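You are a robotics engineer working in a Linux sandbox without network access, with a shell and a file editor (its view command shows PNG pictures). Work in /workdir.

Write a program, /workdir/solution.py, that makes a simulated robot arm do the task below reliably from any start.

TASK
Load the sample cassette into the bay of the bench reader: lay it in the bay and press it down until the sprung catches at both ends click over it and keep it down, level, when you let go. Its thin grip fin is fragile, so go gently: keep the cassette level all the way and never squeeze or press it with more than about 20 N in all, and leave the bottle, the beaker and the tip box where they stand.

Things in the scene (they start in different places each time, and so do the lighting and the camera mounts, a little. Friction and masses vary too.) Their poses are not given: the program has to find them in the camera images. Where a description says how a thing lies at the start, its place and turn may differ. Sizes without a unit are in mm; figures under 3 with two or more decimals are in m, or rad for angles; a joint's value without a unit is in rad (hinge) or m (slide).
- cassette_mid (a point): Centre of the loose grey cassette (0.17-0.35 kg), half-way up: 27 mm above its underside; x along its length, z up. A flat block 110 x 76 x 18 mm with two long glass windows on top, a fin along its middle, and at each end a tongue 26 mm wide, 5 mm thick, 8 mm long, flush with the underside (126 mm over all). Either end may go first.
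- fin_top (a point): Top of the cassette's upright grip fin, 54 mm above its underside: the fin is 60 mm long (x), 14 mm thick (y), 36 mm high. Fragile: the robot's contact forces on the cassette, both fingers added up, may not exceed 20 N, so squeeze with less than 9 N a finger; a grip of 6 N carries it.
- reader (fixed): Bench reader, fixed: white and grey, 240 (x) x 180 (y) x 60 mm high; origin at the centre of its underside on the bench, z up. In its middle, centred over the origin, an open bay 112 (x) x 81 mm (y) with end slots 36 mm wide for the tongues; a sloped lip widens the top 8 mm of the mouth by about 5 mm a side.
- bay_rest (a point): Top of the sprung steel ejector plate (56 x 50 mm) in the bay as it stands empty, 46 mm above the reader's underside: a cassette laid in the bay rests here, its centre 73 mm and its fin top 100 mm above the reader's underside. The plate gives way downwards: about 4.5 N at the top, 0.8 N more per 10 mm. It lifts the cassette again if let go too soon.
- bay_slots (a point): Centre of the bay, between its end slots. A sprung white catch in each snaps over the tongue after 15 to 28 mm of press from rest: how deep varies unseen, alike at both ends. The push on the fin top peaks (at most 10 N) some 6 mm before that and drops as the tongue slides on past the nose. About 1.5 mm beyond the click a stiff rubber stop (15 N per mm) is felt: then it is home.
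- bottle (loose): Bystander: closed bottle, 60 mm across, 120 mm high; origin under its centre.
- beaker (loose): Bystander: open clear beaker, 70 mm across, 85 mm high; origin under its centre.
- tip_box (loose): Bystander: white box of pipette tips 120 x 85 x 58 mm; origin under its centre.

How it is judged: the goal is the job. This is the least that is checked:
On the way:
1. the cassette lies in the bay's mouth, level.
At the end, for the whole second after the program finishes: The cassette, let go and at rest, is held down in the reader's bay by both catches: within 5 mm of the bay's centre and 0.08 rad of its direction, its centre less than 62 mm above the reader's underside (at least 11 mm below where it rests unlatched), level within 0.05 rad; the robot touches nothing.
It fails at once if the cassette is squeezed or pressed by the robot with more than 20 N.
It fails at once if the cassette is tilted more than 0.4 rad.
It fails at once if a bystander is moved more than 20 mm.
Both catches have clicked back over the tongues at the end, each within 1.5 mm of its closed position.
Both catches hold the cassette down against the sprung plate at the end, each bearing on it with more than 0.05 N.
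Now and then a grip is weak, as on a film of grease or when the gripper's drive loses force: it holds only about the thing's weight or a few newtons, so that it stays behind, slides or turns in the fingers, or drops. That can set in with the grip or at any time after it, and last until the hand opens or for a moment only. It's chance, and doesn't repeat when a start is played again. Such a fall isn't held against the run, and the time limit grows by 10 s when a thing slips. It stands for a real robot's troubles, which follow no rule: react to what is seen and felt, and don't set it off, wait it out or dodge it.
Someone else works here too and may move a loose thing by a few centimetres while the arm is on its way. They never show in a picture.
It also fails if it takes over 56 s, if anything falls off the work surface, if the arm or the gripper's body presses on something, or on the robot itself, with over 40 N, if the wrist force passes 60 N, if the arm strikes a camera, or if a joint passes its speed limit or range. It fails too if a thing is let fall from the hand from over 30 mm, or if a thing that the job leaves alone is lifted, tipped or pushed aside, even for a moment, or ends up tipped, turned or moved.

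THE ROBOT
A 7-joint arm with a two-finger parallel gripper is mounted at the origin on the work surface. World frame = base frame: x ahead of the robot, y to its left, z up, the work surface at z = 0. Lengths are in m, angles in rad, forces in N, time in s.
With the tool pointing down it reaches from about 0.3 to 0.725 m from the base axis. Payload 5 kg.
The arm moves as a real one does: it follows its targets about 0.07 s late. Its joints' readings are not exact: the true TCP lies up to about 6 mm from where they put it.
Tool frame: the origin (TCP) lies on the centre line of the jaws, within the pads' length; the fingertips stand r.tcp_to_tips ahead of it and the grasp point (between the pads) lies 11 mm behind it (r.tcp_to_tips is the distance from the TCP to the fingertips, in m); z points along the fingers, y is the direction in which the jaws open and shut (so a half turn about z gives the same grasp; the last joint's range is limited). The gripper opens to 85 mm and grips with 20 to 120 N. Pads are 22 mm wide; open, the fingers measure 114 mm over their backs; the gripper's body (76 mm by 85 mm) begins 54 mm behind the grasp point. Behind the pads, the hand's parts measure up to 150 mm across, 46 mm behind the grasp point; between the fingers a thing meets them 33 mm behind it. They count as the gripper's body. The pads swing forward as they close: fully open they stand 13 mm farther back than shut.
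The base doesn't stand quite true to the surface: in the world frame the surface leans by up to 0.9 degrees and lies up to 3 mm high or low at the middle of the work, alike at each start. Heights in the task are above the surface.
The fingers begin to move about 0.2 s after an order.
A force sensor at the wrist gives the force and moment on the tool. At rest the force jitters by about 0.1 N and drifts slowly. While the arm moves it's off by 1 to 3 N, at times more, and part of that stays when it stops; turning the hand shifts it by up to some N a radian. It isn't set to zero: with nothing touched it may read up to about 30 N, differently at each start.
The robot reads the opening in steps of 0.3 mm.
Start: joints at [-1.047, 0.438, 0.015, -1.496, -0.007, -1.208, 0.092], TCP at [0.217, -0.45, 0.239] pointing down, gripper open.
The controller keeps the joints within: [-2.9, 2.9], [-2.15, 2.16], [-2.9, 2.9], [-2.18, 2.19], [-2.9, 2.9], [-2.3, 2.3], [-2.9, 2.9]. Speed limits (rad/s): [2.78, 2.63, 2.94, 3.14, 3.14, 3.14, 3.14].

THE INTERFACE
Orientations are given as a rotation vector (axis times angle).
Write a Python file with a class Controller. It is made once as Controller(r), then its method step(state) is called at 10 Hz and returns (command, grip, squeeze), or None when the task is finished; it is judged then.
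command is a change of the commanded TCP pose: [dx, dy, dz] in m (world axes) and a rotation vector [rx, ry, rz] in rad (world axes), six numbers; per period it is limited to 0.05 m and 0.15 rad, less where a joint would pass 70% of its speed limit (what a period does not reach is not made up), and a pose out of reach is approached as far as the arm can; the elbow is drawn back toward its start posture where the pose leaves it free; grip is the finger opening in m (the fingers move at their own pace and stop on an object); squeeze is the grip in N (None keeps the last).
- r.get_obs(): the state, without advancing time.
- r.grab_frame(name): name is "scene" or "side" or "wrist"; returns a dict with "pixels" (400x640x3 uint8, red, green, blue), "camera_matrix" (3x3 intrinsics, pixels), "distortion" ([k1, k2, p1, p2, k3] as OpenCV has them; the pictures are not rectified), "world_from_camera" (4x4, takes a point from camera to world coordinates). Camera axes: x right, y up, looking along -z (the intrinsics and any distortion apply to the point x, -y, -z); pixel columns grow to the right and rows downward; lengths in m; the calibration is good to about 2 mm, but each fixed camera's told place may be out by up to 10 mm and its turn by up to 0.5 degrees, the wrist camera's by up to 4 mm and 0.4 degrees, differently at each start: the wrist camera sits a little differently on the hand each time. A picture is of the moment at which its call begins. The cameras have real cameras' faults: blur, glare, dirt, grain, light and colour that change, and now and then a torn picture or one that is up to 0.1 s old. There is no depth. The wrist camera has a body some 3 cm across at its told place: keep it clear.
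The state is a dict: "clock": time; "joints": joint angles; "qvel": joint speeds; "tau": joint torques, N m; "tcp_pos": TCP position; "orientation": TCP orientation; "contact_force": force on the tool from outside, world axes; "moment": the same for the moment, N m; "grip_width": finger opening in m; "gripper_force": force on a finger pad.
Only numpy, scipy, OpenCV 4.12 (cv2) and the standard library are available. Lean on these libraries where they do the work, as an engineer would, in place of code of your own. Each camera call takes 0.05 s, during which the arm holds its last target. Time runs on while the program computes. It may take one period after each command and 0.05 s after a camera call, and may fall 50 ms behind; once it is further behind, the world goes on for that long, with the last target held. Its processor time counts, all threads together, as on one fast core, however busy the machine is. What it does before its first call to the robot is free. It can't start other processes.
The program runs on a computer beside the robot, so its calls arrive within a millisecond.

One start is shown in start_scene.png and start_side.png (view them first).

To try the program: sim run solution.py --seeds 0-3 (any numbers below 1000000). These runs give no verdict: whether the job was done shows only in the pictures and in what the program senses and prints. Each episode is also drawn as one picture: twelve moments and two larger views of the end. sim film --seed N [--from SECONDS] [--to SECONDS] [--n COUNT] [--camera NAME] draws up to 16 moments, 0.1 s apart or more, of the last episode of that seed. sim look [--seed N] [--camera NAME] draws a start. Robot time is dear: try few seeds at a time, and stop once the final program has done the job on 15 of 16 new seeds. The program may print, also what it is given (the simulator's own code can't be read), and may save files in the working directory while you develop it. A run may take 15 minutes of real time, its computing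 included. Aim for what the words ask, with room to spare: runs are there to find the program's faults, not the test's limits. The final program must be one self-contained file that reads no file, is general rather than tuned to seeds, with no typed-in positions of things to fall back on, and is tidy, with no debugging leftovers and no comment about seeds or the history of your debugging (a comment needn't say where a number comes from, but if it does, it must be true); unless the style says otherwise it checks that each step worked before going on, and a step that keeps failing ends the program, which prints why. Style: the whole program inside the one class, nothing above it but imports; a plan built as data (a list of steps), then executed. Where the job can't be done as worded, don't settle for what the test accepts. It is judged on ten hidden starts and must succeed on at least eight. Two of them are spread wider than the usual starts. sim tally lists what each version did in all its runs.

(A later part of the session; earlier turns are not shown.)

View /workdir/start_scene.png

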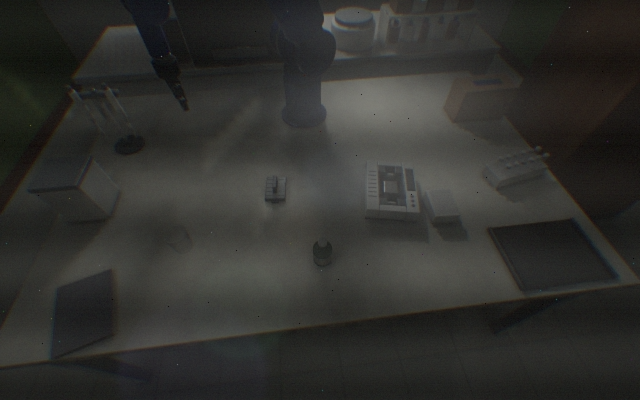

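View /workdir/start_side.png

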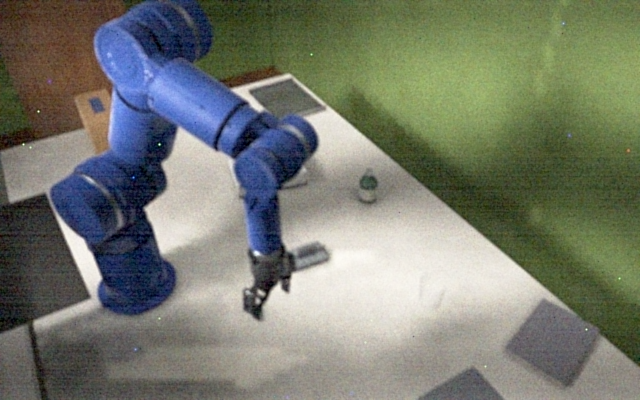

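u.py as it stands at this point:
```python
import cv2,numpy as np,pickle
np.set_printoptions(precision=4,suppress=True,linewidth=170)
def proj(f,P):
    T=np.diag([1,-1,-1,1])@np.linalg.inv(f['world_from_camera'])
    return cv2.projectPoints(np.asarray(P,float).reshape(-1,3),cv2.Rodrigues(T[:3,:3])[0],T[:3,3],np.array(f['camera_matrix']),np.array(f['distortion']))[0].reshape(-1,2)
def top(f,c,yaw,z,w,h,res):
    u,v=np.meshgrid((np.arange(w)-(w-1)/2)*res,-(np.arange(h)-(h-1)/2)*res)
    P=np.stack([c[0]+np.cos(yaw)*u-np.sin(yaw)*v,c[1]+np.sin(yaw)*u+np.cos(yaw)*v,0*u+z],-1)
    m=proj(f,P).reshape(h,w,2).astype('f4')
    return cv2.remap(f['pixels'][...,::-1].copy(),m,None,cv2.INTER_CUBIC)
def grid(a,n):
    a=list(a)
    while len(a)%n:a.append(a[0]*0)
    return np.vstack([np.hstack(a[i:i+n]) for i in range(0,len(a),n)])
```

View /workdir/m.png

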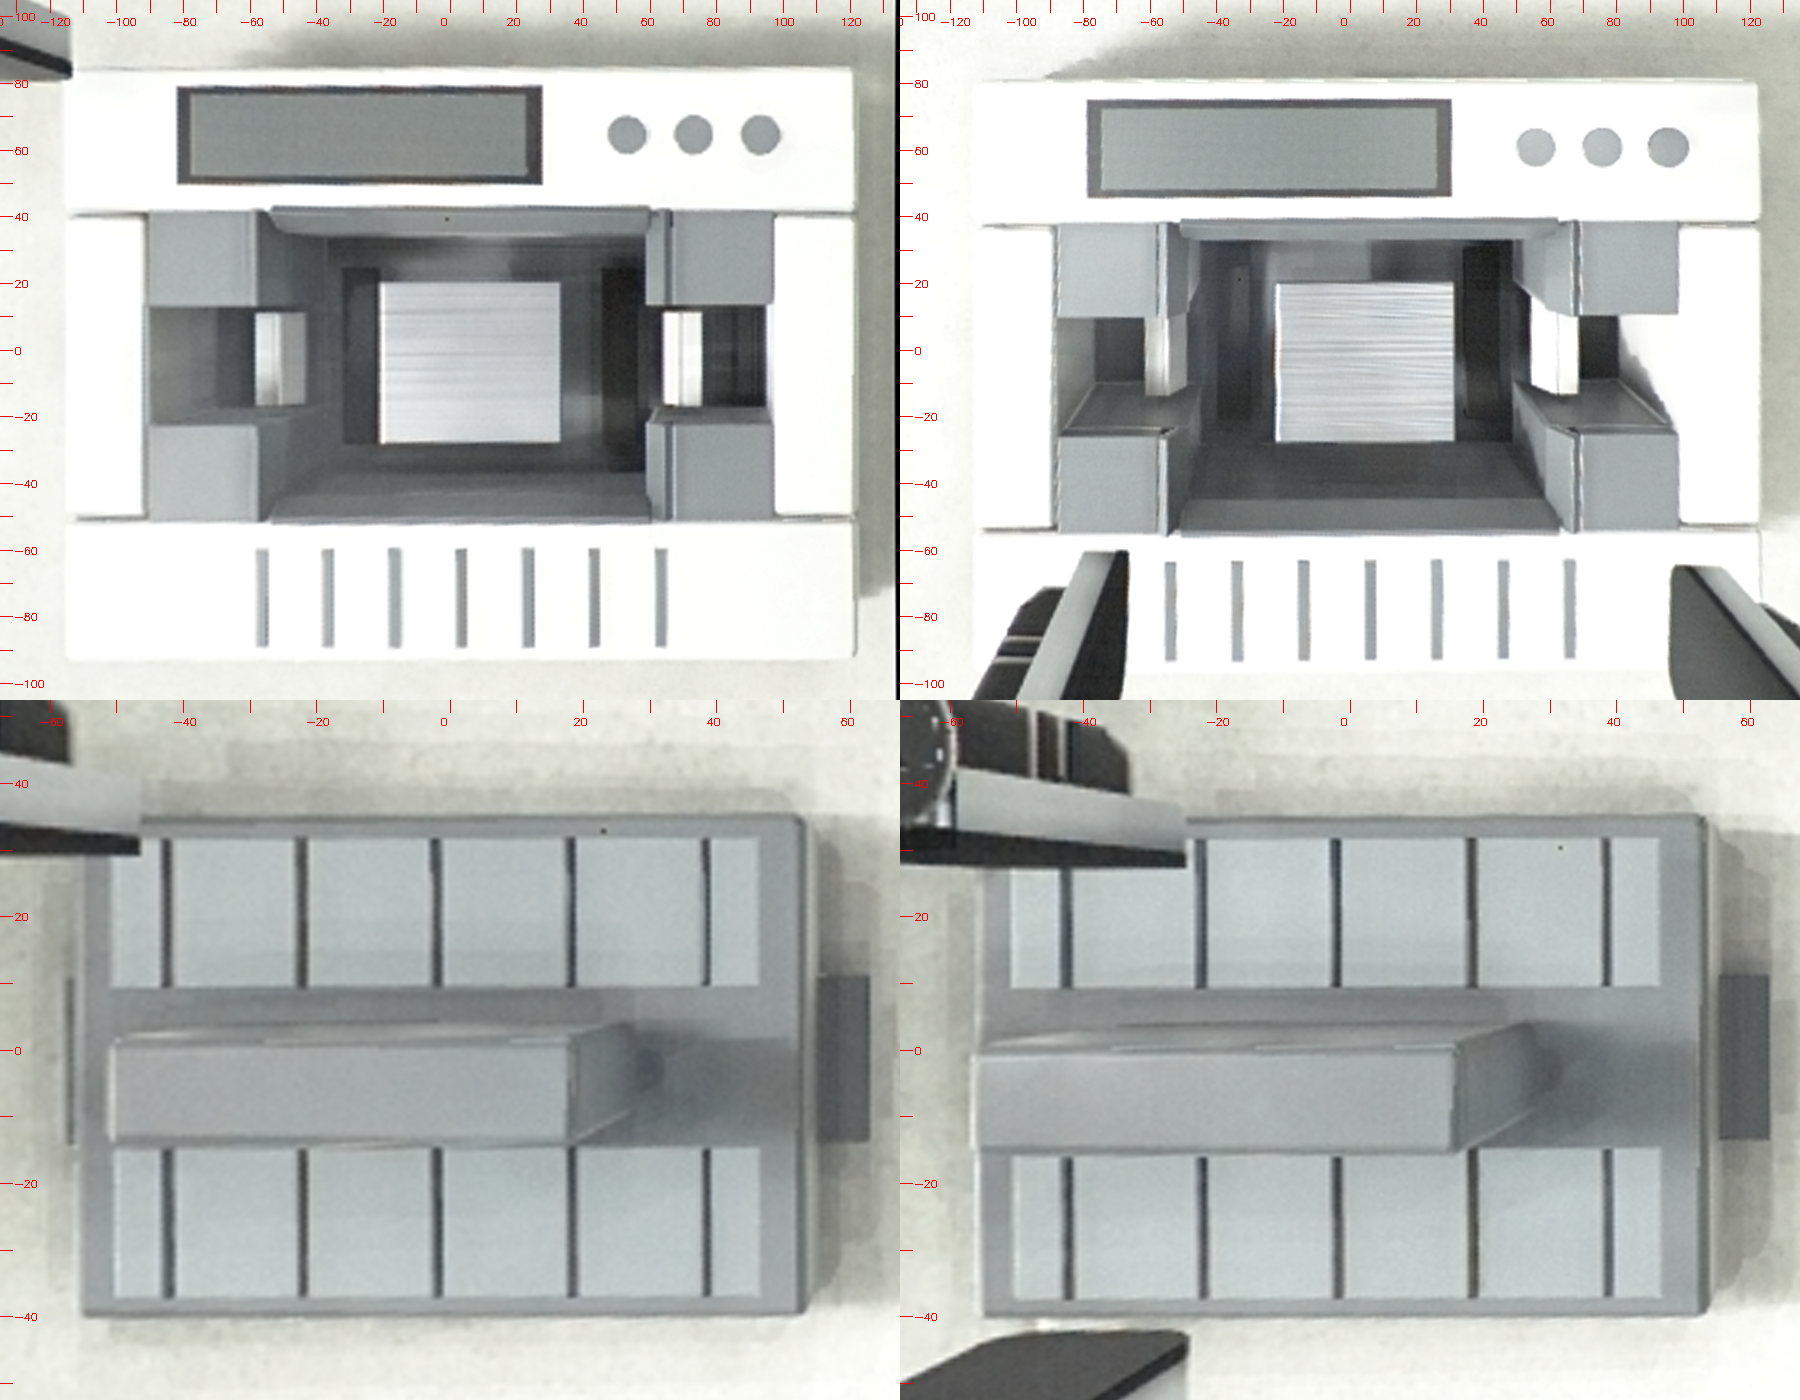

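```bash
cd /workdir; cat > vis.py <<'E'
import cv2
import numpy as np
from scipy.optimize import least_squares
from scipy.spatial.transform import Rotation


class Controller:
    # Markings on the top faces, in mm, painted in this order:
    # (x from, x to, y from, y to, grey level, +1 if lighter than its surround else -1).
    CASSETTE = dict(
        top=18, half=(55, 38), margin=14, turn=np.pi, cell=0.003, spacing=3.0,
        patches=[(-55, 55, -38, 38, 110, 0)]
        + [(-48.5, 48.5, y, y + 22.5, 150, 1) for y in (-34.5, 12)]
        + [(x - 0.8, x + 0.8, y, y + 22.5, 60, -1)
           for x in range(-40, 41, 20) for y in (-34.5, 12)])
    READER = dict(
        top=60, half=(120, 90), margin=0, turn=2 * np.pi, cell=0.005, spacing=6.0,
        patches=[(-120, 120, -90, 90, 240, 0), (-94, 94, -46.5, 46.5, 110, -1),
                 (-56, 56, -40, 40, 70, 0), (-26, 26, -24, 24, 150, 0),
                 (-85, 25, 54, 83.5, 110, -1)]
        + [(x - 5, x + 5, 64, 74, 150, 0) for x in (50, 70, 90)]
        + [(x - 1.8, x + 1.8, -85, -55, 140, -1) for x in range(-60, 61, 20)])
    BENCH_GREY = 215

    @staticmethod
    def pose(position, rotation):
        T = np.eye(4)
        T[:3, :3], T[:3, 3] = rotation.as_matrix(), position
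        return T

    @staticmethod
    def yaw(T):
        return np.arctan2(T[1, 0], T[0, 0])

    @staticmethod
    def apply(T, points):
        return points @ T[:3, :3].T + T[:3, 3]

    def make_view(self, frame):
        K = np.array(frame["camera_matrix"], float)
        grey = cv2.cvtColor(np.asarray(frame["pixels"]), cv2.COLOR_RGB2GRAY)
        grey = cv2.undistort(grey, K, np.array(frame["distortion"], float)).astype(np.float32)
        camera = np.array(frame["world_from_camera"]) @ np.diag([1, -1, -1, 1])
        return dict(grey=cv2.GaussianBlur(grey, (0, 0), 0.7), camera=camera,
                    P=K @ np.linalg.inv(camera)[:3])

    @staticmethod
    def project(view, points):
        h = points @ view["P"][:, :3].T + view["P"][:, 3]
        return h[:, :2] / h[:, 2:]

    def candidates(self, view, model, centre, reach, base=0.0, count=3):
        """Best matches of the painted top face in a top-down warp of the picture."""
        cell, fine = model["cell"], 0.001
        size = np.ceil(2 * np.array(reach) / cell).astype(int)
        corner = np.array(centre[:2]) - cell * (size - 1) / 2
        plane = np.array([[cell, 0, corner[0]], [0, cell, corner[1]],
                          [0, 0, base + model["top"] / 1000], [0, 0, 1]])
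        top = cv2.warpPerspective(cv2.GaussianBlur(view["grey"], (0, 0), 1.0), view["P"] @ plane, size,
                                  flags=cv2.INTER_LINEAR | cv2.WARP_INVERSE_MAP, borderMode=cv2.BORDER_REPLICATE)
        radius = int(np.hypot(*model["half"])) + model["margin"]
        paint = np.full((2 * radius + 1,) * 2, self.BENCH_GREY, np.float32)
        for x0, x1, y0, y1, grey, _ in model["patches"]:
            paint[round(radius + y0):round(radius + y1), round(radius + x0):round(radius + x1)] = grey
        paint = cv2.GaussianBlur(paint, (0, 0), 0.5 * cell / fine)
        n = int(0.85 * radius * fine / cell)
        yaws = np.arange(0, model["turn"], np.radians(6))
        scores = []
        for a in yaws:
            M = cv2.getRotationMatrix2D((radius, radius), -np.degrees(a), fine / cell)
            M[:, 2] += n - radius
            stamp = cv2.warpAffine(paint, M, (2 * n + 1,) * 2, borderMode=cv2.BORDER_REPLICATE)
            scores.append(cv2.matchTemplate(top, stamp, cv2.TM_CCOEFF_NORMED))
        best, which = np.max(scores, 0), np.argmax(scores, 0)
        for _ in range(count):
            _, sc, _, (u, v) = cv2.minMaxLoc(best)
            xy = corner + cell * np.array([u + n, v + n])
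            self.ncc = sc
            yield self.pose([*xy, base], Rotation.from_euler("z", yaws[which[v, u]]))
            cv2.circle(best, (u, v), int(0.04 / cell), -1, -1)

    def edges(self, model, eye):
        """Edge points and tangents (lighter side on the left, seen from above), in the thing's frame."""
        rows = []

        def outline(x0, x1, y0, y1, heights, sign):
            corners = np.array([(x0, y0), (x1, y0), (x1, y1), (x0, y1), (x0, y0)], float)
            for a, b, z in zip(corners, corners[1:], heights):
                length = np.linalg.norm(b - a)
                n = int(length / model["spacing"])
                for t in (np.arange(n) + 0.5) / max(n, 1):
                    if 1.5 < t * length < length - 1.5:
                        rows.append([*(a + t * (b - a)), z, *(sign * (b - a) / length), 0])

        for x0, x1, y0, y1, _, sign in model["patches"]:
            if sign:
                outline(x0, x1, y0, y1, [model["top"]] * 4, sign)
        if model is self.CASSETTE:
            hx, hy = model["half"]
            facing = 1000 * np.array([-eye[1], eye[0], eye[1], -eye[0]]) > (hy, hx, hy, hx)
            outline(-hx, hx, -hy, hy, np.where(facing, 0.5, model["top"] - 1), -1)
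        rows = np.array(rows)
        points, tangents = rows[:, :3] / 1000, rows[:, 3:]
        if model is self.CASSETTE:
            tongue = (np.abs(points[:, 0]) > 0.054) & (np.abs(points[:, 1]) < 0.016)
            keep = ~tongue & ~self.hidden(points, eye, (-0.032, -0.009, 0.018), (0.032, 0.009, 0.055))
            points, tangents = points[keep], tangents[keep]
        return points, tangents

    @staticmethod
    def hidden(points, eye, low, high):
        """Which points lie behind the box low..high as seen from eye."""
        ray = eye - points + 1e-9
        a, b = (np.array(low) - points) / ray, (np.array(high) - points) / ray
        enter, leave = np.minimum(a, b).max(1), np.maximum(a, b).min(1)
        return (enter < leave) & (leave > 0)

    def unobstructed(self, view, points):
        """Which world points are inside the picture and not behind the fingers."""
        uv = self.project(view, points)
        height, width = view["grey"].shape
        ok = np.all((uv > 8) & (uv < (width - 8, height - 8)), 1)
        to_tool = np.linalg.inv(view["tool"])
        points, eye = self.apply(to_tool, points), self.apply(to_tool, view["camera"][:3, 3])
        gap = view["opening"] / 2
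        for side in (-1, 1):
            ok &= ~self.hidden(points, eye, (-0.015, side * (gap - 0.004), -0.04), (0.015, side * (gap + 0.019), 0.012))
            ok &= ~self.hidden(points, eye, (-0.02, side * (gap - 0.008), -0.1), (0.022, side * 0.075, -0.025))
        return ok

    def fit(self, view, model, T, reaches=(7, 4, 2.5, 2), slack=(0.02, 0.02, 0.006, 0.015, 0.015, 0.2)):
        """Slide the model's edges onto the picture's; returns the pose and the share of edges matched."""
        start, x = T, np.zeros(6)
        points, tangents = self.edges(model, self.apply(np.linalg.inv(T), view["camera"][:3, 3]))
        seen = self.unobstructed(view, self.apply(T, points))
        if seen.mean() < 0.25:
            return T, 0.0
        points, tangents = points[seen], tangents[seen]

        def moved(x):
            return start @ self.pose(x[:3], Rotation.from_rotvec(x[3:]))

        for reach in reaches:
            uv = self.project(view, self.apply(T, points))
            along = self.project(view, self.apply(T, points + 0.001 * tangents)) - uv
            normal = along[:, ::-1] * (1, -1) / np.linalg.norm(along, axis=1, keepdims=True)
            steps = np.arange(-reach - 1, reach + 1.1, 0.5)
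            probes = (uv[:, None] + steps[:, None] * normal[:, None]).astype(np.float32)
            profile = cv2.remap(view["grey"], probes, None, cv2.INTER_CUBIC, borderMode=cv2.BORDER_REPLICATE)
            slope = profile[:, 2:] - profile[:, :-2]
            left, mid, right, offset = slope[:, :-2], slope[:, 1:-1], slope[:, 2:], steps[2:-2]
            peaks = (mid >= left) & (mid > right) & (mid > 2.0)
            k = np.argmax(peaks * np.sqrt(np.abs(mid)) * np.exp(-(offset / reach) ** 2), 1)
            i = np.flatnonzero(peaks.any(1))
            if len(i) < 20:
                return T, 0.0
            l, m, r = left[i, k[i]], mid[i, k[i]], right[i, k[i]]
            target = uv[i] + (offset[k[i]] + 0.25 * (l - r) / (l - 2 * m + r))[:, None] * normal[i]

            def misfit(x):
                gaps = np.sum((self.project(view, self.apply(moved(x), points[i])) - target) * normal[i], 1)
                scale = reach / 4
                return np.r_[np.sign(gaps) * scale * np.sqrt(np.log1p((gaps / scale) ** 2)), x / slack]

            result = least_squares(misfit, x, x_scale=slack, max_nfev=8)
            x = result.x
            T = moved(x)
        gaps = np.sum((self.project(view, self.apply(T, points[i])) - target) * normal[i], 1)
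        self.dbg = (self.project(view, self.apply(T, points)), i, gaps)
        return T, np.sum(np.abs(gaps) < 1.0) / len(points)
E
cat > t1.py <<'E'
from u import *
from vis import *
import time
c=Controller()
L=pickle.load(open('d/p2.pk','rb'))
def V(l):
    v=c.make_view(l[2]); v['tool']=c.pose(l[1]['tcp_pos'],Rotation.from_rotvec(l[1]['orientation'])); v['opening']=l[1]['grip_width']; return v
def show(T): return np.r_[T[:3,3]*1000,Rotation.from_matrix(T[:3,:3]).as_euler('xyz')]
ims=[]
def draw(v):
    im=cv2.cvtColor(v['grey'].astype('u1'),8); uv,i,g=c.dbg
    for p in uv: cv2.circle(im,p.round().astype(int),1,(0,0,255),-1)
    for p in uv[i][abs(g)<1]: cv2.circle(im,p.round().astype(int),1,(0,200,0),-1)
    ims.append(im)
v=V(L[1]); B={}
for n,m in(('r',c.READER),('c',c.CASSETTE)):
    t=time.time()
    for T in c.candidates(v,m,(.5,0),(.4,.55)):
        t1=time.time();T2,s=c.fit(v,m,T); print(n,c.ncc,show(T),show(T2),s,t1-t,time.time()-t1)
        if n not in B: B[n]=T2; draw(v)
for k in(2,3,4,12,13):
    v=V(L[k]); T,s=c.fit(v,c.READER,B['r']); print(k,show(T),s)
    if k in(3,13):draw(v)
T=B['c']
for k in(5,6,7,8,9):
    v=V(L[k]); T,s=c.fit(v,c.CASSETTE,T); print(k,show(T),s)
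    if k in(6,9):draw(v)
H=np.linalg.inv(v['tool'])@T
for k in(9,10,11,12,13):
    v=V(L[k]); T,s=c.fit(v,c.CASSETTE,v['tool']@H,slack=(.01,.01,.01,.1,.1,.1)); print(k,show(np.diag([1,-1,-1,1])@np.linalg.inv(v['tool'])@T),s)
cv2.imwrite('m.png',grid(ims,2))
E
python3 t1.py
```

View /workdir/m.png

```text
r 0.8584095239639282 [ 547.5    -252.5       0.        0.        0.       -0.3142] [ 546.9615 -252.7659   -2.2848   -0.0092   -0.0009   -0.3371] 0.9794871794871794 0.06928801536560059 0.04447150230407715
r 0.582263708114624 [ 297.5    -312.5       0.        0.        0.        0.9425] [ 297.5    -312.5       0.        0.        0.        0.9425] 0.0 0.11582326889038086 0.0027039051055908203
r 0.579360842704773 [527.5    112.5      0.       0.       0.       0.4189] [526.4471 115.0835   2.6003   0.0011  -0.0001   0.4142] 0.20903954802259886 0.11906671524047852 0.039688825607299805
c 0.7484979629516602 [539.     123.       0.       0.       0.       0.4189] [545.1566 129.5833  -1.3545  -0.0062   0.0047   0.4079] 0.6703601108033241 0.15716958045959473 0.05408883094787598
c 0.6859530210494995 [824.       6.       0.       0.       0.       0.2094] [824.       6.       0.       0.       0.       0.2094] 0.0 0.21392464637756348 0.004643440246582031
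c 0.6365976929664612 [ 302.     -288.        0.        0.        0.        0.5236] [ 302.     -288.        0.        0.        0.        0.5236] 0.0 0.21903204917907715 0.0047986507415771484
2 [ 547.0232 -249.9524    2.2146    0.0135   -0.0017   -0.3371] 0.8613861386138614
3 [ 547.1347 -250.2444    1.5299    0.0127    0.0021   -0.3368] 0.7580645161290323
4 [ 546.4362 -255.6014    0.0171   -0.0207    0.0179   -0.3391] 0.8043478260869565
12 [ 547.5673 -250.5645    0.7381    0.009    -0.0092   -0.335 ] 0.7218543046357616
13 [ 547.5624 -250.3257    0.6329    0.011    -0.0031   -0.3369] 0.7795275590551181
5 [546.6915 126.5205  -1.7264  -0.0055   0.0294   0.4118] 0.7526881720430108
6 [546.8987 126.525   -1.2056  -0.0013   0.037    0.4111] 0.7306590257879656
7 [547.3472 126.6427  -0.3237  -0.0016   0.0309   0.4144] 0.6887417218543046
8 [547.3808 126.566    0.0333  -0.0067   0.0339   0.4144] 0.5780590717299579
9 [548.1476 128.9535   0.3258  -0.0042   0.0336   0.4137] 0.5863636363636363
9 [ 18.6701  -0.2216 -36.6267   0.0021   0.0256   0.0022] 0.6133333333333333
10 [ 18.8688  -0.1377 -36.6395   0.0043   0.0173   0.0034] 0.6222222222222222
11 [ 18.8298  -0.1993 -36.7209   0.001    0.0196   0.0042] 0.5422222222222223
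12 [ 16.8058  -0.3798 -37.6843  -0.0083   0.1058   0.011 ] 0.49333333333333335
13 [ 18.9885   0.3035 -35.9536   0.0212   0.0248   0.0013] 0.6444444444444445
```

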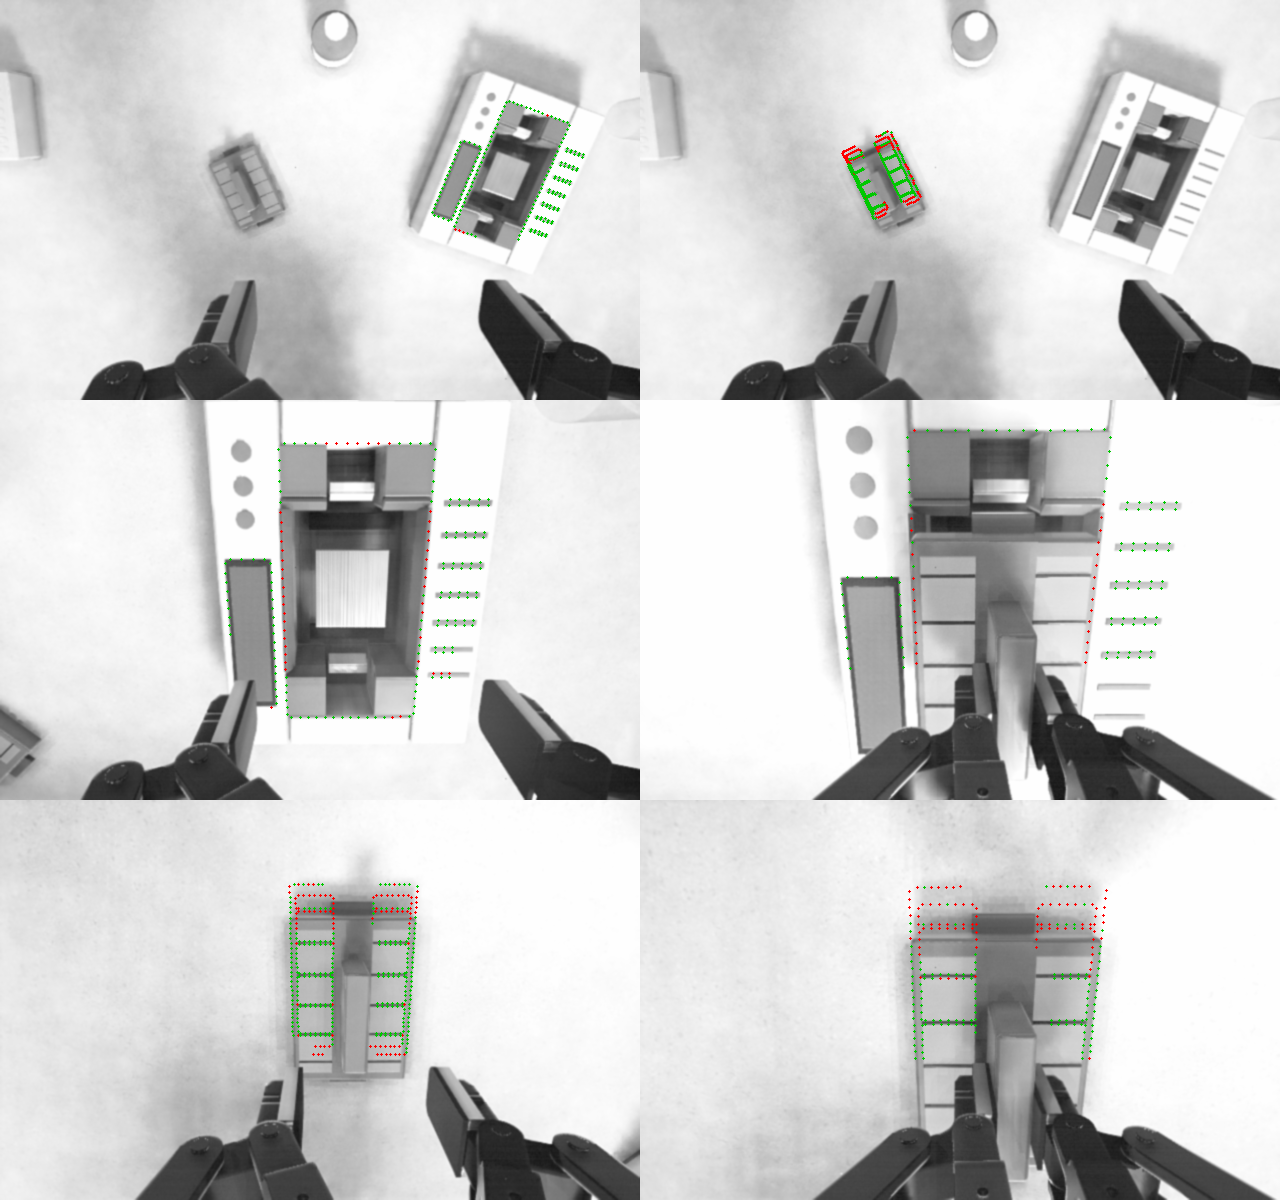

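```bash
cd /workdir; python3 - <<'E'
s=open('vis.py').read()
s=s.replace('''        radius = int(np.hypot''','''        top = self.high_pass(top, cell)
        radius = int(np.hypot''')
s=s.replace("scores.append(cv2.matchTemplate(top, stamp, cv2","scores.append(cv2.matchTemplate(top, self.high_pass(stamp, cell), cv2")
s=s.replace('''    def candidates(''','''    @staticmethod
    def high_pass(image, cell):
        """Detail without the shading."""
        image = np.log(image + 20)
        return image - cv2.GaussianBlur(image, (0, 0), 4.0, borderType=cv2.BORDER_REPLICATE)

    def candidates(''')
s=s.replace("self.dbg = (self.project(view, self.apply(T, points)), i, gaps)","self.dbg = (self.project(view, self.apply(T, points)), i, gaps); self.dbg2=(points[i],tangents[i],gaps*0.001/np.linalg.norm(along[i],axis=1))")
open('vis.py','w').write(s)
s=open('t1.py').read()
s=s.replace("print(k,show(T),s)","print(k,show(T),s); acc()")
s=s.replace("ims=[]","""ims=[]
from collections import defaultdict
A=defaultdict(list)
def acc():
    for p,t,g in zip(*c.dbg2):
        n=np.array([-t[1],t[0]]); ax=int(abs(n[1])>.5)
        A[(round(p[2]*1e3),'xy'[ax],round(p[ax]*1e3,1),bool(abs(p[0])<.056) if p[2]>.05 and ax else 0)].append(-g*n[ax]*1e3)""")
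s+="\nfor k in sorted(A): print(k,len(A[k]),round(np.median(A[k]),2),round(np.std(A[k]),2))"
open('t1.py','w').write(s)
E
python3 t1.py
```

```text
r 0.7097899913787842 [ 547.5    -247.5       0.        0.        0.       -0.3142] [ 546.9667 -252.7131   -2.204    -0.009    -0.0009   -0.337 ] 0.9794871794871794 0.08141231536865234 0.04691195487976074
r 0.3572092056274414 [532.5    162.5      0.       0.       0.       1.9897] [530.6135 169.5123  -2.7856  -0.0003   0.0004   1.9896] 0.21212121212121213 0.13064813613891602 0.038789987564086914
r 0.3527871370315552 [ 587.5    -262.5       0.        0.        0.       -0.3142] [ 584.2588 -266.9549   -3.6728   -0.0161   -0.003    -0.3333] 0.7378640776699029 0.16998600959777832 0.03773212432861328
c 0.42153555154800415 [ 542.     -264.        0.        0.        0.        2.8274] [ 541.4867 -250.9935   34.8733    0.0258    0.0035    2.8092] 0.35276967930029157 0.12689971923828125 0.04469466209411621
c 0.3914044201374054 [ 260.     -333.        0.        0.        0.        2.3038] [ 260.     -333.        0.        0.        0.        2.3038] 0.0 0.17381691932678223 0.004721403121948242
c 0.36443501710891724 [ 713.     -336.        0.        0.        0.        2.8274] [ 713.5135 -335.3007   -1.182    -0.0022   -0.0014    2.8145] 0.14195583596214512 0.17894601821899414 0.039164066314697266
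2 [ 547.0276 -249.9545    2.2112    0.0134   -0.0018   -0.3371] 0.8663366336633663
3 [ 547.1321 -250.2344    1.5204    0.0128    0.0021   -0.3368] 0.7580645161290323
4 [ 546.4032 -255.5703    0.0957   -0.0206    0.0184   -0.3391] 0.8043478260869565
12 [ 547.5834 -250.5657    0.7428    0.0091   -0.0094   -0.3351] 0.7218543046357616
13 [ 547.5268 -250.3266    0.652     0.011    -0.0026   -0.3368] 0.7795275590551181
5 [ 541.4867 -250.9935   34.8733    0.0258    0.0035    2.8092] 0.0
6 [ 541.4867 -250.9935   34.8733    0.0258    0.0035    2.8092] 0.0
7 [ 541.4867 -250.9935   34.8733    0.0258    0.0035    2.8092] 0.0
8 [ 541.4867 -250.9935   34.8733    0.0258    0.0035    2.8092] 0.0
9 [ 541.4867 -250.9935   34.8733    0.0258    0.0035    2.8092] 0.0
9 [-139.0419 -346.1049   -1.7656    0.0277    0.0005    2.3991] 0.0
10 [-139.0419 -346.1049   -1.7656    0.0277    0.0005    2.3991] 0.0
11 [-139.0419 -346.1049   -1.7656    0.0277    0.0005    2.3991] 0.0
12 [-139.0419 -346.1049   -1.7656    0.0277    0.0005    2.3991] 0.0
13 [-139.0419 -346.1049   -1.7656    0.0277    0.0005    2.3991] 0.0
(60, 'x', np.float64(-94.0), 0) 41 -0.73 0.46
(60, 'x', np.float64(-85.0), 0) 7 0.34 0.43
(60, 'x', np.float64(-61.8), 0) 8 0.55 0.1
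(60, 'x', np.float64(-58.2), 0) 13 0.67 0.13
(60, 'x', np.float64(-41.8), 0) 17 0.38 0.31
(60, 'x', np.float64(-38.2), 0) 17 0.26 0.12
(60, 'x', np.float64(-21.8), 0) 50 -0.01 0.16
(60, 'x', np.float64(-18.2), 0) 50 0.38 0.22
(60, 'x', np.float64(-1.8), 0) 49 0.12 0.08
(60, 'x', np.float64(1.8), 0) 49 0.01 0.09
(60, 'x', np.float64(18.2), 0) 49 -0.11 0.09
(60, 'x', np.float64(21.8), 0) 49 0.04 0.1
(60, 'x', np.float64(25.0), 0) 40 -0.06 0.05
(60, 'x', np.float64(38.2), 0) 50 0.07 0.08
(60, 'x', np.float64(41.8), 0) 50 -0.04 0.15
(60, 'x', np.float64(58.2), 0) 50 -0.01 0.08
(60, 'x', np.float64(61.8), 0) 50 -0.29 0.08
(60, 'x', np.float64(94.0), 0) 133 -0.03 0.3
(60, 'y', np.float64(-46.5), False) 68 0.03 0.2
(60, 'y', np.float64(-46.5), True) 120 -0.93 0.38
(60, 'y', np.float64(46.5), False) 78 0.02 0.18
(60, 'y', np.float64(46.5), True) 96 1.2 0.64
(60, 'y', np.float64(54.0), False) 15 0.25 0.19
(60, 'y', np.float64(54.0), True) 106 -0.04 0.21
(60, 'y', np.float64(83.5), False) 8 0.03 0.07
(60, 'y', np.float64(83.5), True) 102 0.01 0.14
```

```bash
cd /workdir; sed -i 's/        best, which = /        self.dbg3=(top,stamp,paint)\n&/' vis.py; cat > t2.py <<'E'
exec(open('t1.py').read().split("v=V(L[1])")[0])
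v=V(L[1]); next(c.candidates(v,c.CASSETTE,(.5,0),(.4,.55)))
top,st,p=c.dbg3; im=top*200+128; im[:st.shape[0],:st.shape[1]]=c.high_pass(st,0)*200+128
cv2.imwrite('m.png',cv2.resize(im,None,fx=3,fy=3))
E
python3 t2.py
```

View /workdir/m.png

```text
[ WARN:0@0.575] global loadsave.cpp:1063 imwrite_ Unsupported depth image for selected encoder is fallbacked to CV_8U.
```

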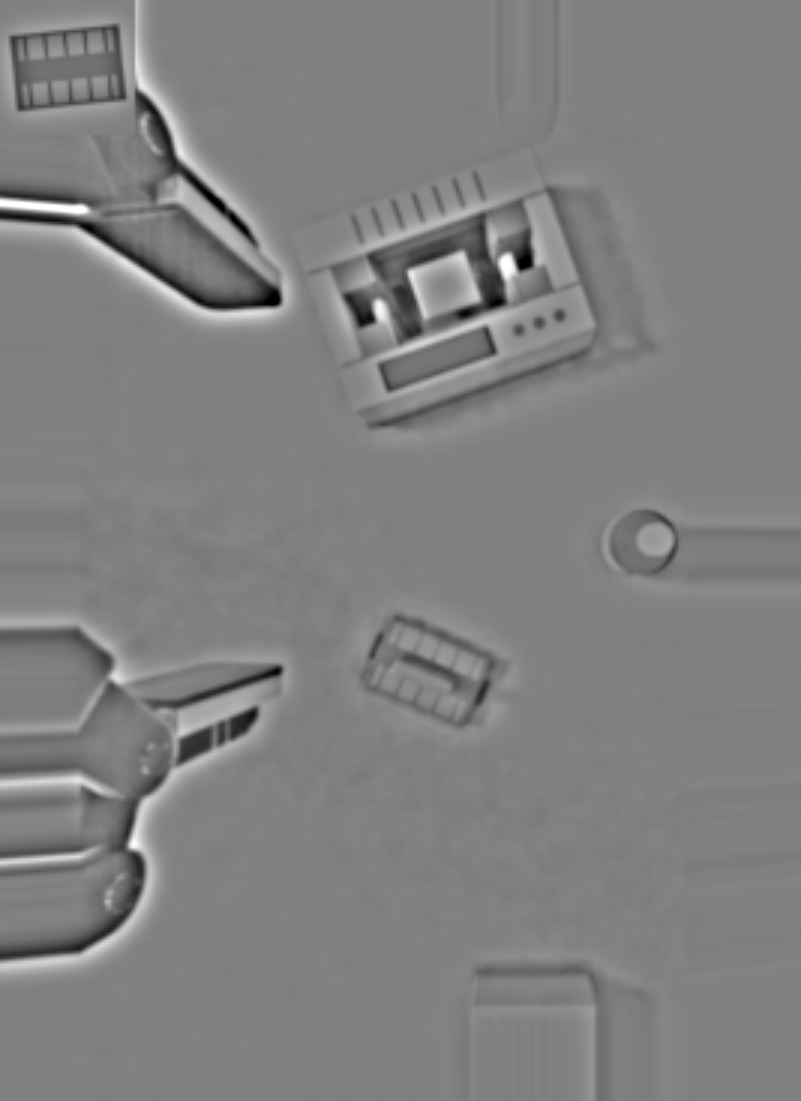

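```bash
cd /workdir; sed -i 's/self.dbg3=(top,stamp,paint)/self.dbg3=(top,stamp,paint,np.array(scores),corner,n)/' vis.py; cat > t2.py <<'E'
exec(open('t1.py').read().split("v=V(L[1])")[0])
v=V(L[1]); next(c.candidates(v,c.CASSETTE,(.5,0),(.4,.55)))
top,st,p,S,co,n=c.dbg3
u,w=np.round((np.array([.527,.121])-co)/.003-n).astype(int)
print(S[4,w-4:w+5,u-6:u+7].round(2))
a=top[w:w+2*n+1,u:u+2*n+1]
M = cv2.getRotationMatrix2D((80,80), -24, 1/3);M[:,2]+=n-80
b=c.high_pass(cv2.warpAffine(p,M,(2*n+1,)*2,borderMode=1),0)
cv2.imwrite('m.png',cv2.resize(np.hstack([a*1.6,b])*300+128,None,fx=10,fy=10).clip(0,255).astype('u1'))
E
python3 t2.py
```

View /workdir/m.png

```text
[[ 0.18  0.22  0.19  0.14  0.11  0.08  0.02 -0.04 -0.09 -0.08 -0.05 -0.03 -0.03]
 [ 0.24  0.26  0.22  0.2   0.18  0.15  0.09  0.04  0.01  0.02  0.03  0.04  0.02]
 [ 0.24  0.26  0.24  0.24  0.22  0.19  0.15  0.13  0.13  0.13  0.13  0.12  0.09]
 [ 0.15  0.18  0.21  0.24  0.23  0.21  0.2   0.21  0.22  0.22  0.23  0.22  0.17]
 [ 0.03  0.05  0.11  0.16  0.18  0.19  0.24  0.27  0.27  0.29  0.31  0.3   0.26]
 [-0.06 -0.04  0.    0.03  0.06  0.11  0.2   0.25  0.28  0.32  0.35  0.34  0.31]
 [-0.11 -0.1  -0.07 -0.06 -0.05  0.01  0.09  0.14  0.22  0.29  0.33  0.33  0.33]
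 [-0.11 -0.11 -0.1  -0.12 -0.12 -0.08 -0.03  0.03  0.11  0.18  0.23  0.27  0.3 ]
 [-0.07 -0.08 -0.1  -0.14 -0.15 -0.13 -0.1  -0.05  0.01  0.06  0.1   0.15  0.19]]
```

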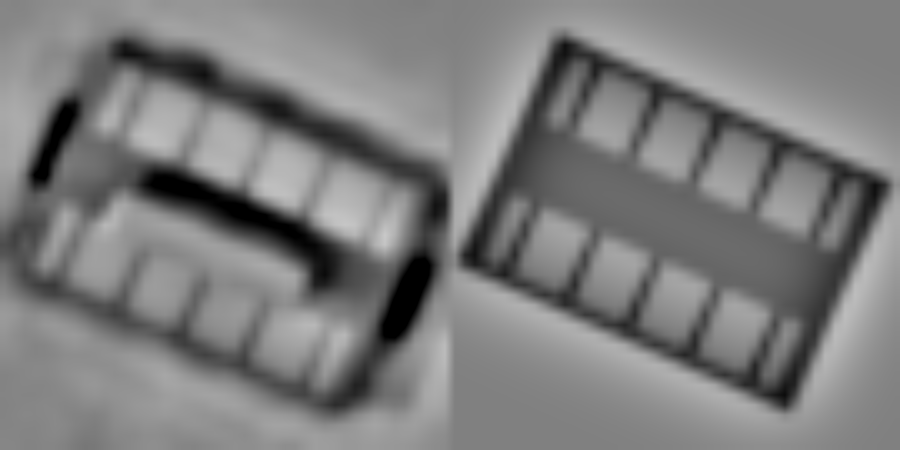

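```bash
cd /workdir; python3 - <<'E'
s=open('vis.py').read()
a=s.index('    @staticmethod\n    def high_pass'); b=s.index('    def edges(')
s=s[:a]+'''    @staticmethod
    def blobs(image):
        """Light and dark areas, without the broad shading."""
        image = np.log(image + 20)
        return cv2.GaussianBlur(image, (0, 0), 1.0) - cv2.GaussianBlur(image, (0, 0), 9.0)

    @staticmethod
    def directions(image):
        """Gradient directions, whatever the contrast."""
        gx, gy = cv2.Sobel(image, -1, 1, 0), cv2.Sobel(image, -1, 0, 1)
        return np.dstack([gx, gy]) / (cv2.magnitude(gx, gy) + 25)[..., None]

    def matches(self, view, model, around, reach, yaws, coarse):
        """Poses near `around`, best first, at which the painted top face matches a top-down warp."""
        cell = 5.0 if coarse else model["cell"]
        describe = self.blobs if coarse else self.directions
        radius = int(np.hypot(*model["half"])) + 15
        n = int(radius / cell) if coarse else int((model["half"][0] + 8) / cell)
        span = (1000 * np.array(reach) / cell).astype(int)
        plane = around @ np.array([[cell, 0, -cell * (span[0] + n)], [0, cell, -cell * (span[1] + n)],
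                                   [0, 0, model["top"]], [0, 0, 1000]])
        grey = cv2.GaussianBlur(view["grey"], (0, 0), 1.5) if coarse else view["grey"]
        top = describe(cv2.warpPerspective(grey, view["P"] @ plane, 2 * (span + n) + 1, borderMode=cv2.BORDER_REPLICATE,
                                           flags=cv2.INTER_LINEAR | cv2.WARP_INVERSE_MAP))
        paint = np.full((2 * radius + 1,) * 2, self.BENCH_GREY, np.float32)
        for x0, x1, y0, y1, shade, _ in model["shadow"] * coarse + model["patches"]:
            paint[round(radius + y0):round(radius + y1) + 1, round(radius + x0):round(radius + x1) + 1] = shade
        paint = cv2.GaussianBlur(paint, (0, 0), 0.5 * cell)
        scores = []
        for a in yaws:
            M = cv2.getRotationMatrix2D((radius, radius), -np.degrees(a), 1 / cell)
            M[:, 2] += n - radius
            stamp = describe(cv2.warpAffine(paint, M, (2 * n + 1,) * 2, borderMode=cv2.BORDER_REPLICATE))
            scores.append(cv2.matchTemplate(top, stamp, cv2.TM_CCOEFF_NORMED if coarse else cv2.TM_CCORR))
        best, which = np.max(scores, 0), np.argmax(scores, 0)
        while True:
            _, self.ncc, _, (u, v) = cv2.minMaxLoc(best)
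            yield around @ self.pose([*(cell / 1000 * ((u, v) - span)), 0], [0, 0, yaws[which[v, u]]])
            cv2.circle(best, (u, v), int(50 / cell), -1, -1)

    def snap(self, view, model, guess):
        """Pose and match quality of a thing that is within about 25 mm and 0.15 rad of the guess."""
        start = next(self.matches(view, model, guess, (0.026, 0.026), np.linspace(-0.2, 0.2, 9), coarse=False))
        return self.fit(view, model, start)

'''+s[b:]
s=s.replace('''    def pose(position, rotation):
        T = np.eye(4)
        T[:3, :3], T[:3, 3] = rotation.as_matrix(), position''','''    def pose(position, rotvec=(0, 0, 0)):
        T = np.eye(4)
        T[:3, :3], T[:3, 3] = cv2.Rodrigues(np.array(rotvec, float))[0], position''')
s=s.replace("Rotation.from_rotvec(x[3:])","x[3:]")
s=s.replace("margin=14, turn=np.pi, cell=0.003, spacing=3.0,","turn=np.pi, cell=1.25, spacing=3.0,\n        shadow=[(-59, 59, -42, 42, 130, 0), (-63, 63, -13, 13, 90, 0)],")
s=s.replace("margin=0, turn=2 * np.pi, cell=0.005, spacing=6.0,","turn=2 * np.pi, cell=2.0, spacing=6.0, shadow=[],")
s=s.replace("(-94, 94, -46.5, 46.5, 110, -1),","(-94, 94, -46.5, 46.5, 110, -1),")
s=s.replace('''            points, tangents = points[keep], tangents[keep]
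        return points, tangents''','''        else:
            lip = (np.abs(points[:, 0]) < 0.058) & (np.abs(points[:, 1]) < 0.05)
            points[lip, 1] += 0.001 * np.sign(points[lip, 1])
            keep = (np.abs(points[:, 0]) < 0.09) | (np.abs(points[:, 1]) > 0.02)
        return points[keep], tangents[keep]''')
s=s.replace("reaches=(7, 4, 2.5, 2)","reaches=(5, 3, 2)")
open('vis.py','w').write(s)
s=open('t1.py').read()
s=s.replace("Rotation.from_rotvec(l[1]['orientation'])","l[1]['orientation']")
s=s.replace("for T in c.candidates(v,m,(.5,0),(.4,.55)):","for _,T in zip(range(4),c.matches(v,m,c.pose((.52,0,0)),(.25,.45),np.arange(0,m['turn'],.15),True)):")
s=s.replace("T2,s=c.fit(v,m,T); print(n,c.ncc","nc=c.ncc;T2,s=c.snap(v,m,T); print(n,nc")
open('t1.py','w').write(s)
E
python3 t1.py
```

```text
r 0.7493883371353149 [ 545.     -250.        0.        0.        0.       -0.2832] [ 547.447  -252.063    -2.4563    0.0021   -0.0039   -0.3369] 0.9838709677419355 0.06382870674133301 0.1547098159790039
r 0.5073562860488892 [535.   165.     0.     0.     0.     1.95] [528.2946 167.5329   3.7866   0.0013   0.0029   2.0185] 0.23076923076923078 0.22037935256958008 0.16042089462280273
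r 0.4965876042842865 [ 310.     -290.        0.        0.        0.       -2.5332] [ 303.4921 -270.1594    0.        0.        0.       -2.3332] 0.0 0.38119959831237793 0.11791849136352539
r 0.43396973609924316 [545.      60.       0.       0.       0.      -1.0332] [537.8869  55.7117   9.3898  -0.0013   0.0035  -1.171 ] 0.24456521739130435 0.49962520599365234 0.15619373321533203
c 0.9104523658752441 [530.   120.     0.     0.     0.     0.45] [527.0141 121.7409  -1.0228  -0.0051  -0.0009   0.4105] 0.8670360110803325 0.02238011360168457 0.16064906120300293
c 0.7054505944252014 [ 315.  -285.     0.     0.     0.     0.6] [ 312.0672 -300.6373    0.        0.        0.        0.8   ] 0.0 0.18607878684997559 0.11101245880126953
c 0.6542518138885498 [760.   300.     0.     0.     0.     2.85] [761.5367 293.9792  -0.3274   0.0008  -0.0005   2.9869] 0.07555555555555556 0.29765892028808594 0.14374423027038574
c 0.6504843235015869 [770.     0.     0.     0.     0.     0.15] [748.5254  15.7906   3.3176  -0.0015  -0.0042   0.1376] 0.16610169491525423 0.44191598892211914 0.18070077896118164
2 [ 547.302  -249.8645    1.3969    0.0136   -0.0063   -0.3381] 0.9787234042553191
3 [ 547.3827 -249.9375    1.0628    0.017    -0.0018   -0.3376] 0.9767441860465116
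4 [ 547.2926 -255.241    -0.7334   -0.0106    0.0069   -0.3374] 0.9647058823529412
12 [ 547.5948 -250.4184    0.7555    0.0118   -0.009    -0.3353] 0.7847222222222222
13 [ 547.5409 -250.3391    0.8846    0.0112   -0.0024   -0.3364] 0.95
5 [528.6212 118.7168  -0.7895  -0.0022   0.0149   0.4119] 0.9086021505376344
6 [528.9974 118.9169  -0.0127   0.0074   0.0159   0.4102] 0.9015384615384615
7 [529.308  119.012    0.5844   0.0097   0.0155   0.4104] 0.8694029850746269
8 [529.4442 119.0125   0.8833   0.0081   0.0152   0.4097] 0.8181818181818182
9 [530.206  121.2621   0.6731   0.0073   0.0113   0.4121] 0.8012048192771084
9 [ -1.0119  -0.1975 -36.3732   0.0085   0.0102   0.0022] 0.8106508875739645
10 [ -1.0419  -0.1363 -36.3812   0.0099   0.0119   0.0023] 0.8224852071005917
11 [ -0.9041  -0.1279 -36.512    0.0102   0.0065   0.0021] 0.8875739644970414
12 [ -1.1395  -0.2088 -36.579    0.0154   0.0155   0.0048] 0.7751479289940828
13 [ -0.2487   0.548  -35.4531   0.0324  -0.0028  -0.0008] 0.7337278106508875
(0, 'x', np.float64(55.0), 0) 33 -0.78 0.82
(17, 'x', np.float64(-55.0), 0) 28 1.19 0.31
(17, 'y', np.float64(-38.0), 0) 123 -0.0 0.11
(17, 'y', np.float64(38.0), 0) 113 0.05 0.15
(18, 'x', np.float64(-48.5), 0) 34 0.1 0.14
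(18, 'x', np.float64(-40.8), 0) 36 -0.26 0.11
(18, 'x', np.float64(-39.2), 0) 36 0.04 0.06
(18, 'x', np.float64(-20.8), 0) 39 -0.2 0.08
(18, 'x', np.float64(-19.2), 0) 39 -0.0 0.07
(18, 'x', np.float64(-0.8), 0) 43 -0.1 0.08
(18, 'x', np.float64(0.8), 0) 43 -0.0 0.14
(18, 'x', np.float64(19.2), 0) 64 -0.0 0.09
(18, 'x', np.float64(20.8), 0) 66 0.02 0.11
(18, 'x', np.float64(39.2), 0) 70 0.26 0.13
(18, 'x', np.float64(40.8), 0) 70 0.14 0.13
(18, 'x', np.float64(48.5), 0) 70 -0.43 0.09
(18, 'y', np.float64(-34.5), 0) 99 0.03 0.34
(18, 'y', np.float64(-12.0), 0) 33 -0.13 0.15
(18, 'y', np.float64(12.0), 0) 131 0.13 0.23
(18, 'y', np.float64(34.5), 0) 90 -0.23 0.33
(60, 'x', np.float64(-94.0), 0) 19 -1.18 0.49
(60, 'x', np.float64(-85.0), 0) 7 0.12 0.3
(60, 'x', np.float64(-61.8), 0) 8 0.19 0.11
(60, 'x', np.float64(-58.2), 0) 13 0.38 0.19
(60, 'x', np.float64(-41.8), 0) 17 0.09 0.25
(60, 'x', np.float64(-38.2), 0) 17 0.08 0.1
(60, 'x', np.float64(-21.8), 0) 25 -0.0 0.17
(60, 'x', np.float64(-18.2), 0) 25 0.28 0.3
(60, 'x', np.float64(-1.8), 0) 24 0.12 0.08
(60, 'x', np.float64(1.8), 0) 24 -0.03 0.11
(60, 'x', np.float64(18.2), 0) 24 -0.05 0.13
(60, 'x', np.float64(21.8), 0) 24 0.06 0.11
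(60, 'x', np.float64(25.0), 0) 20 -0.01 0.1
(60, 'x', np.float64(38.2), 0) 25 0.13 0.11
(60, 'x', np.float64(41.8), 0) 25 -0.23 0.11
(60, 'x', np.float64(58.2), 0) 25 -0.0 0.09
(60, 'x', np.float64(61.8), 0) 25 -0.23 0.12
(60, 'x', np.float64(94.0), 0) 37 -0.12 0.32
(60, 'y', np.float64(-47.5), True) 76 -0.06 0.19
(60, 'y', np.float64(-46.5), False) 38 -0.38 0.27
(60, 'y', np.float64(46.5), False) 48 0.0 0.16
(60, 'y', np.float64(47.5), True) 80 0.19 0.21
(60, 'y', np.float64(54.0), False) 15 0.12 0.16
(60, 'y', np.float64(54.0), True) 61 -0.06 0.23
(60, 'y', np.float64(83.5), False) 8 0.06 0.1
(60, 'y', np.float64(83.5), True) 57 -0.03 0.16
```

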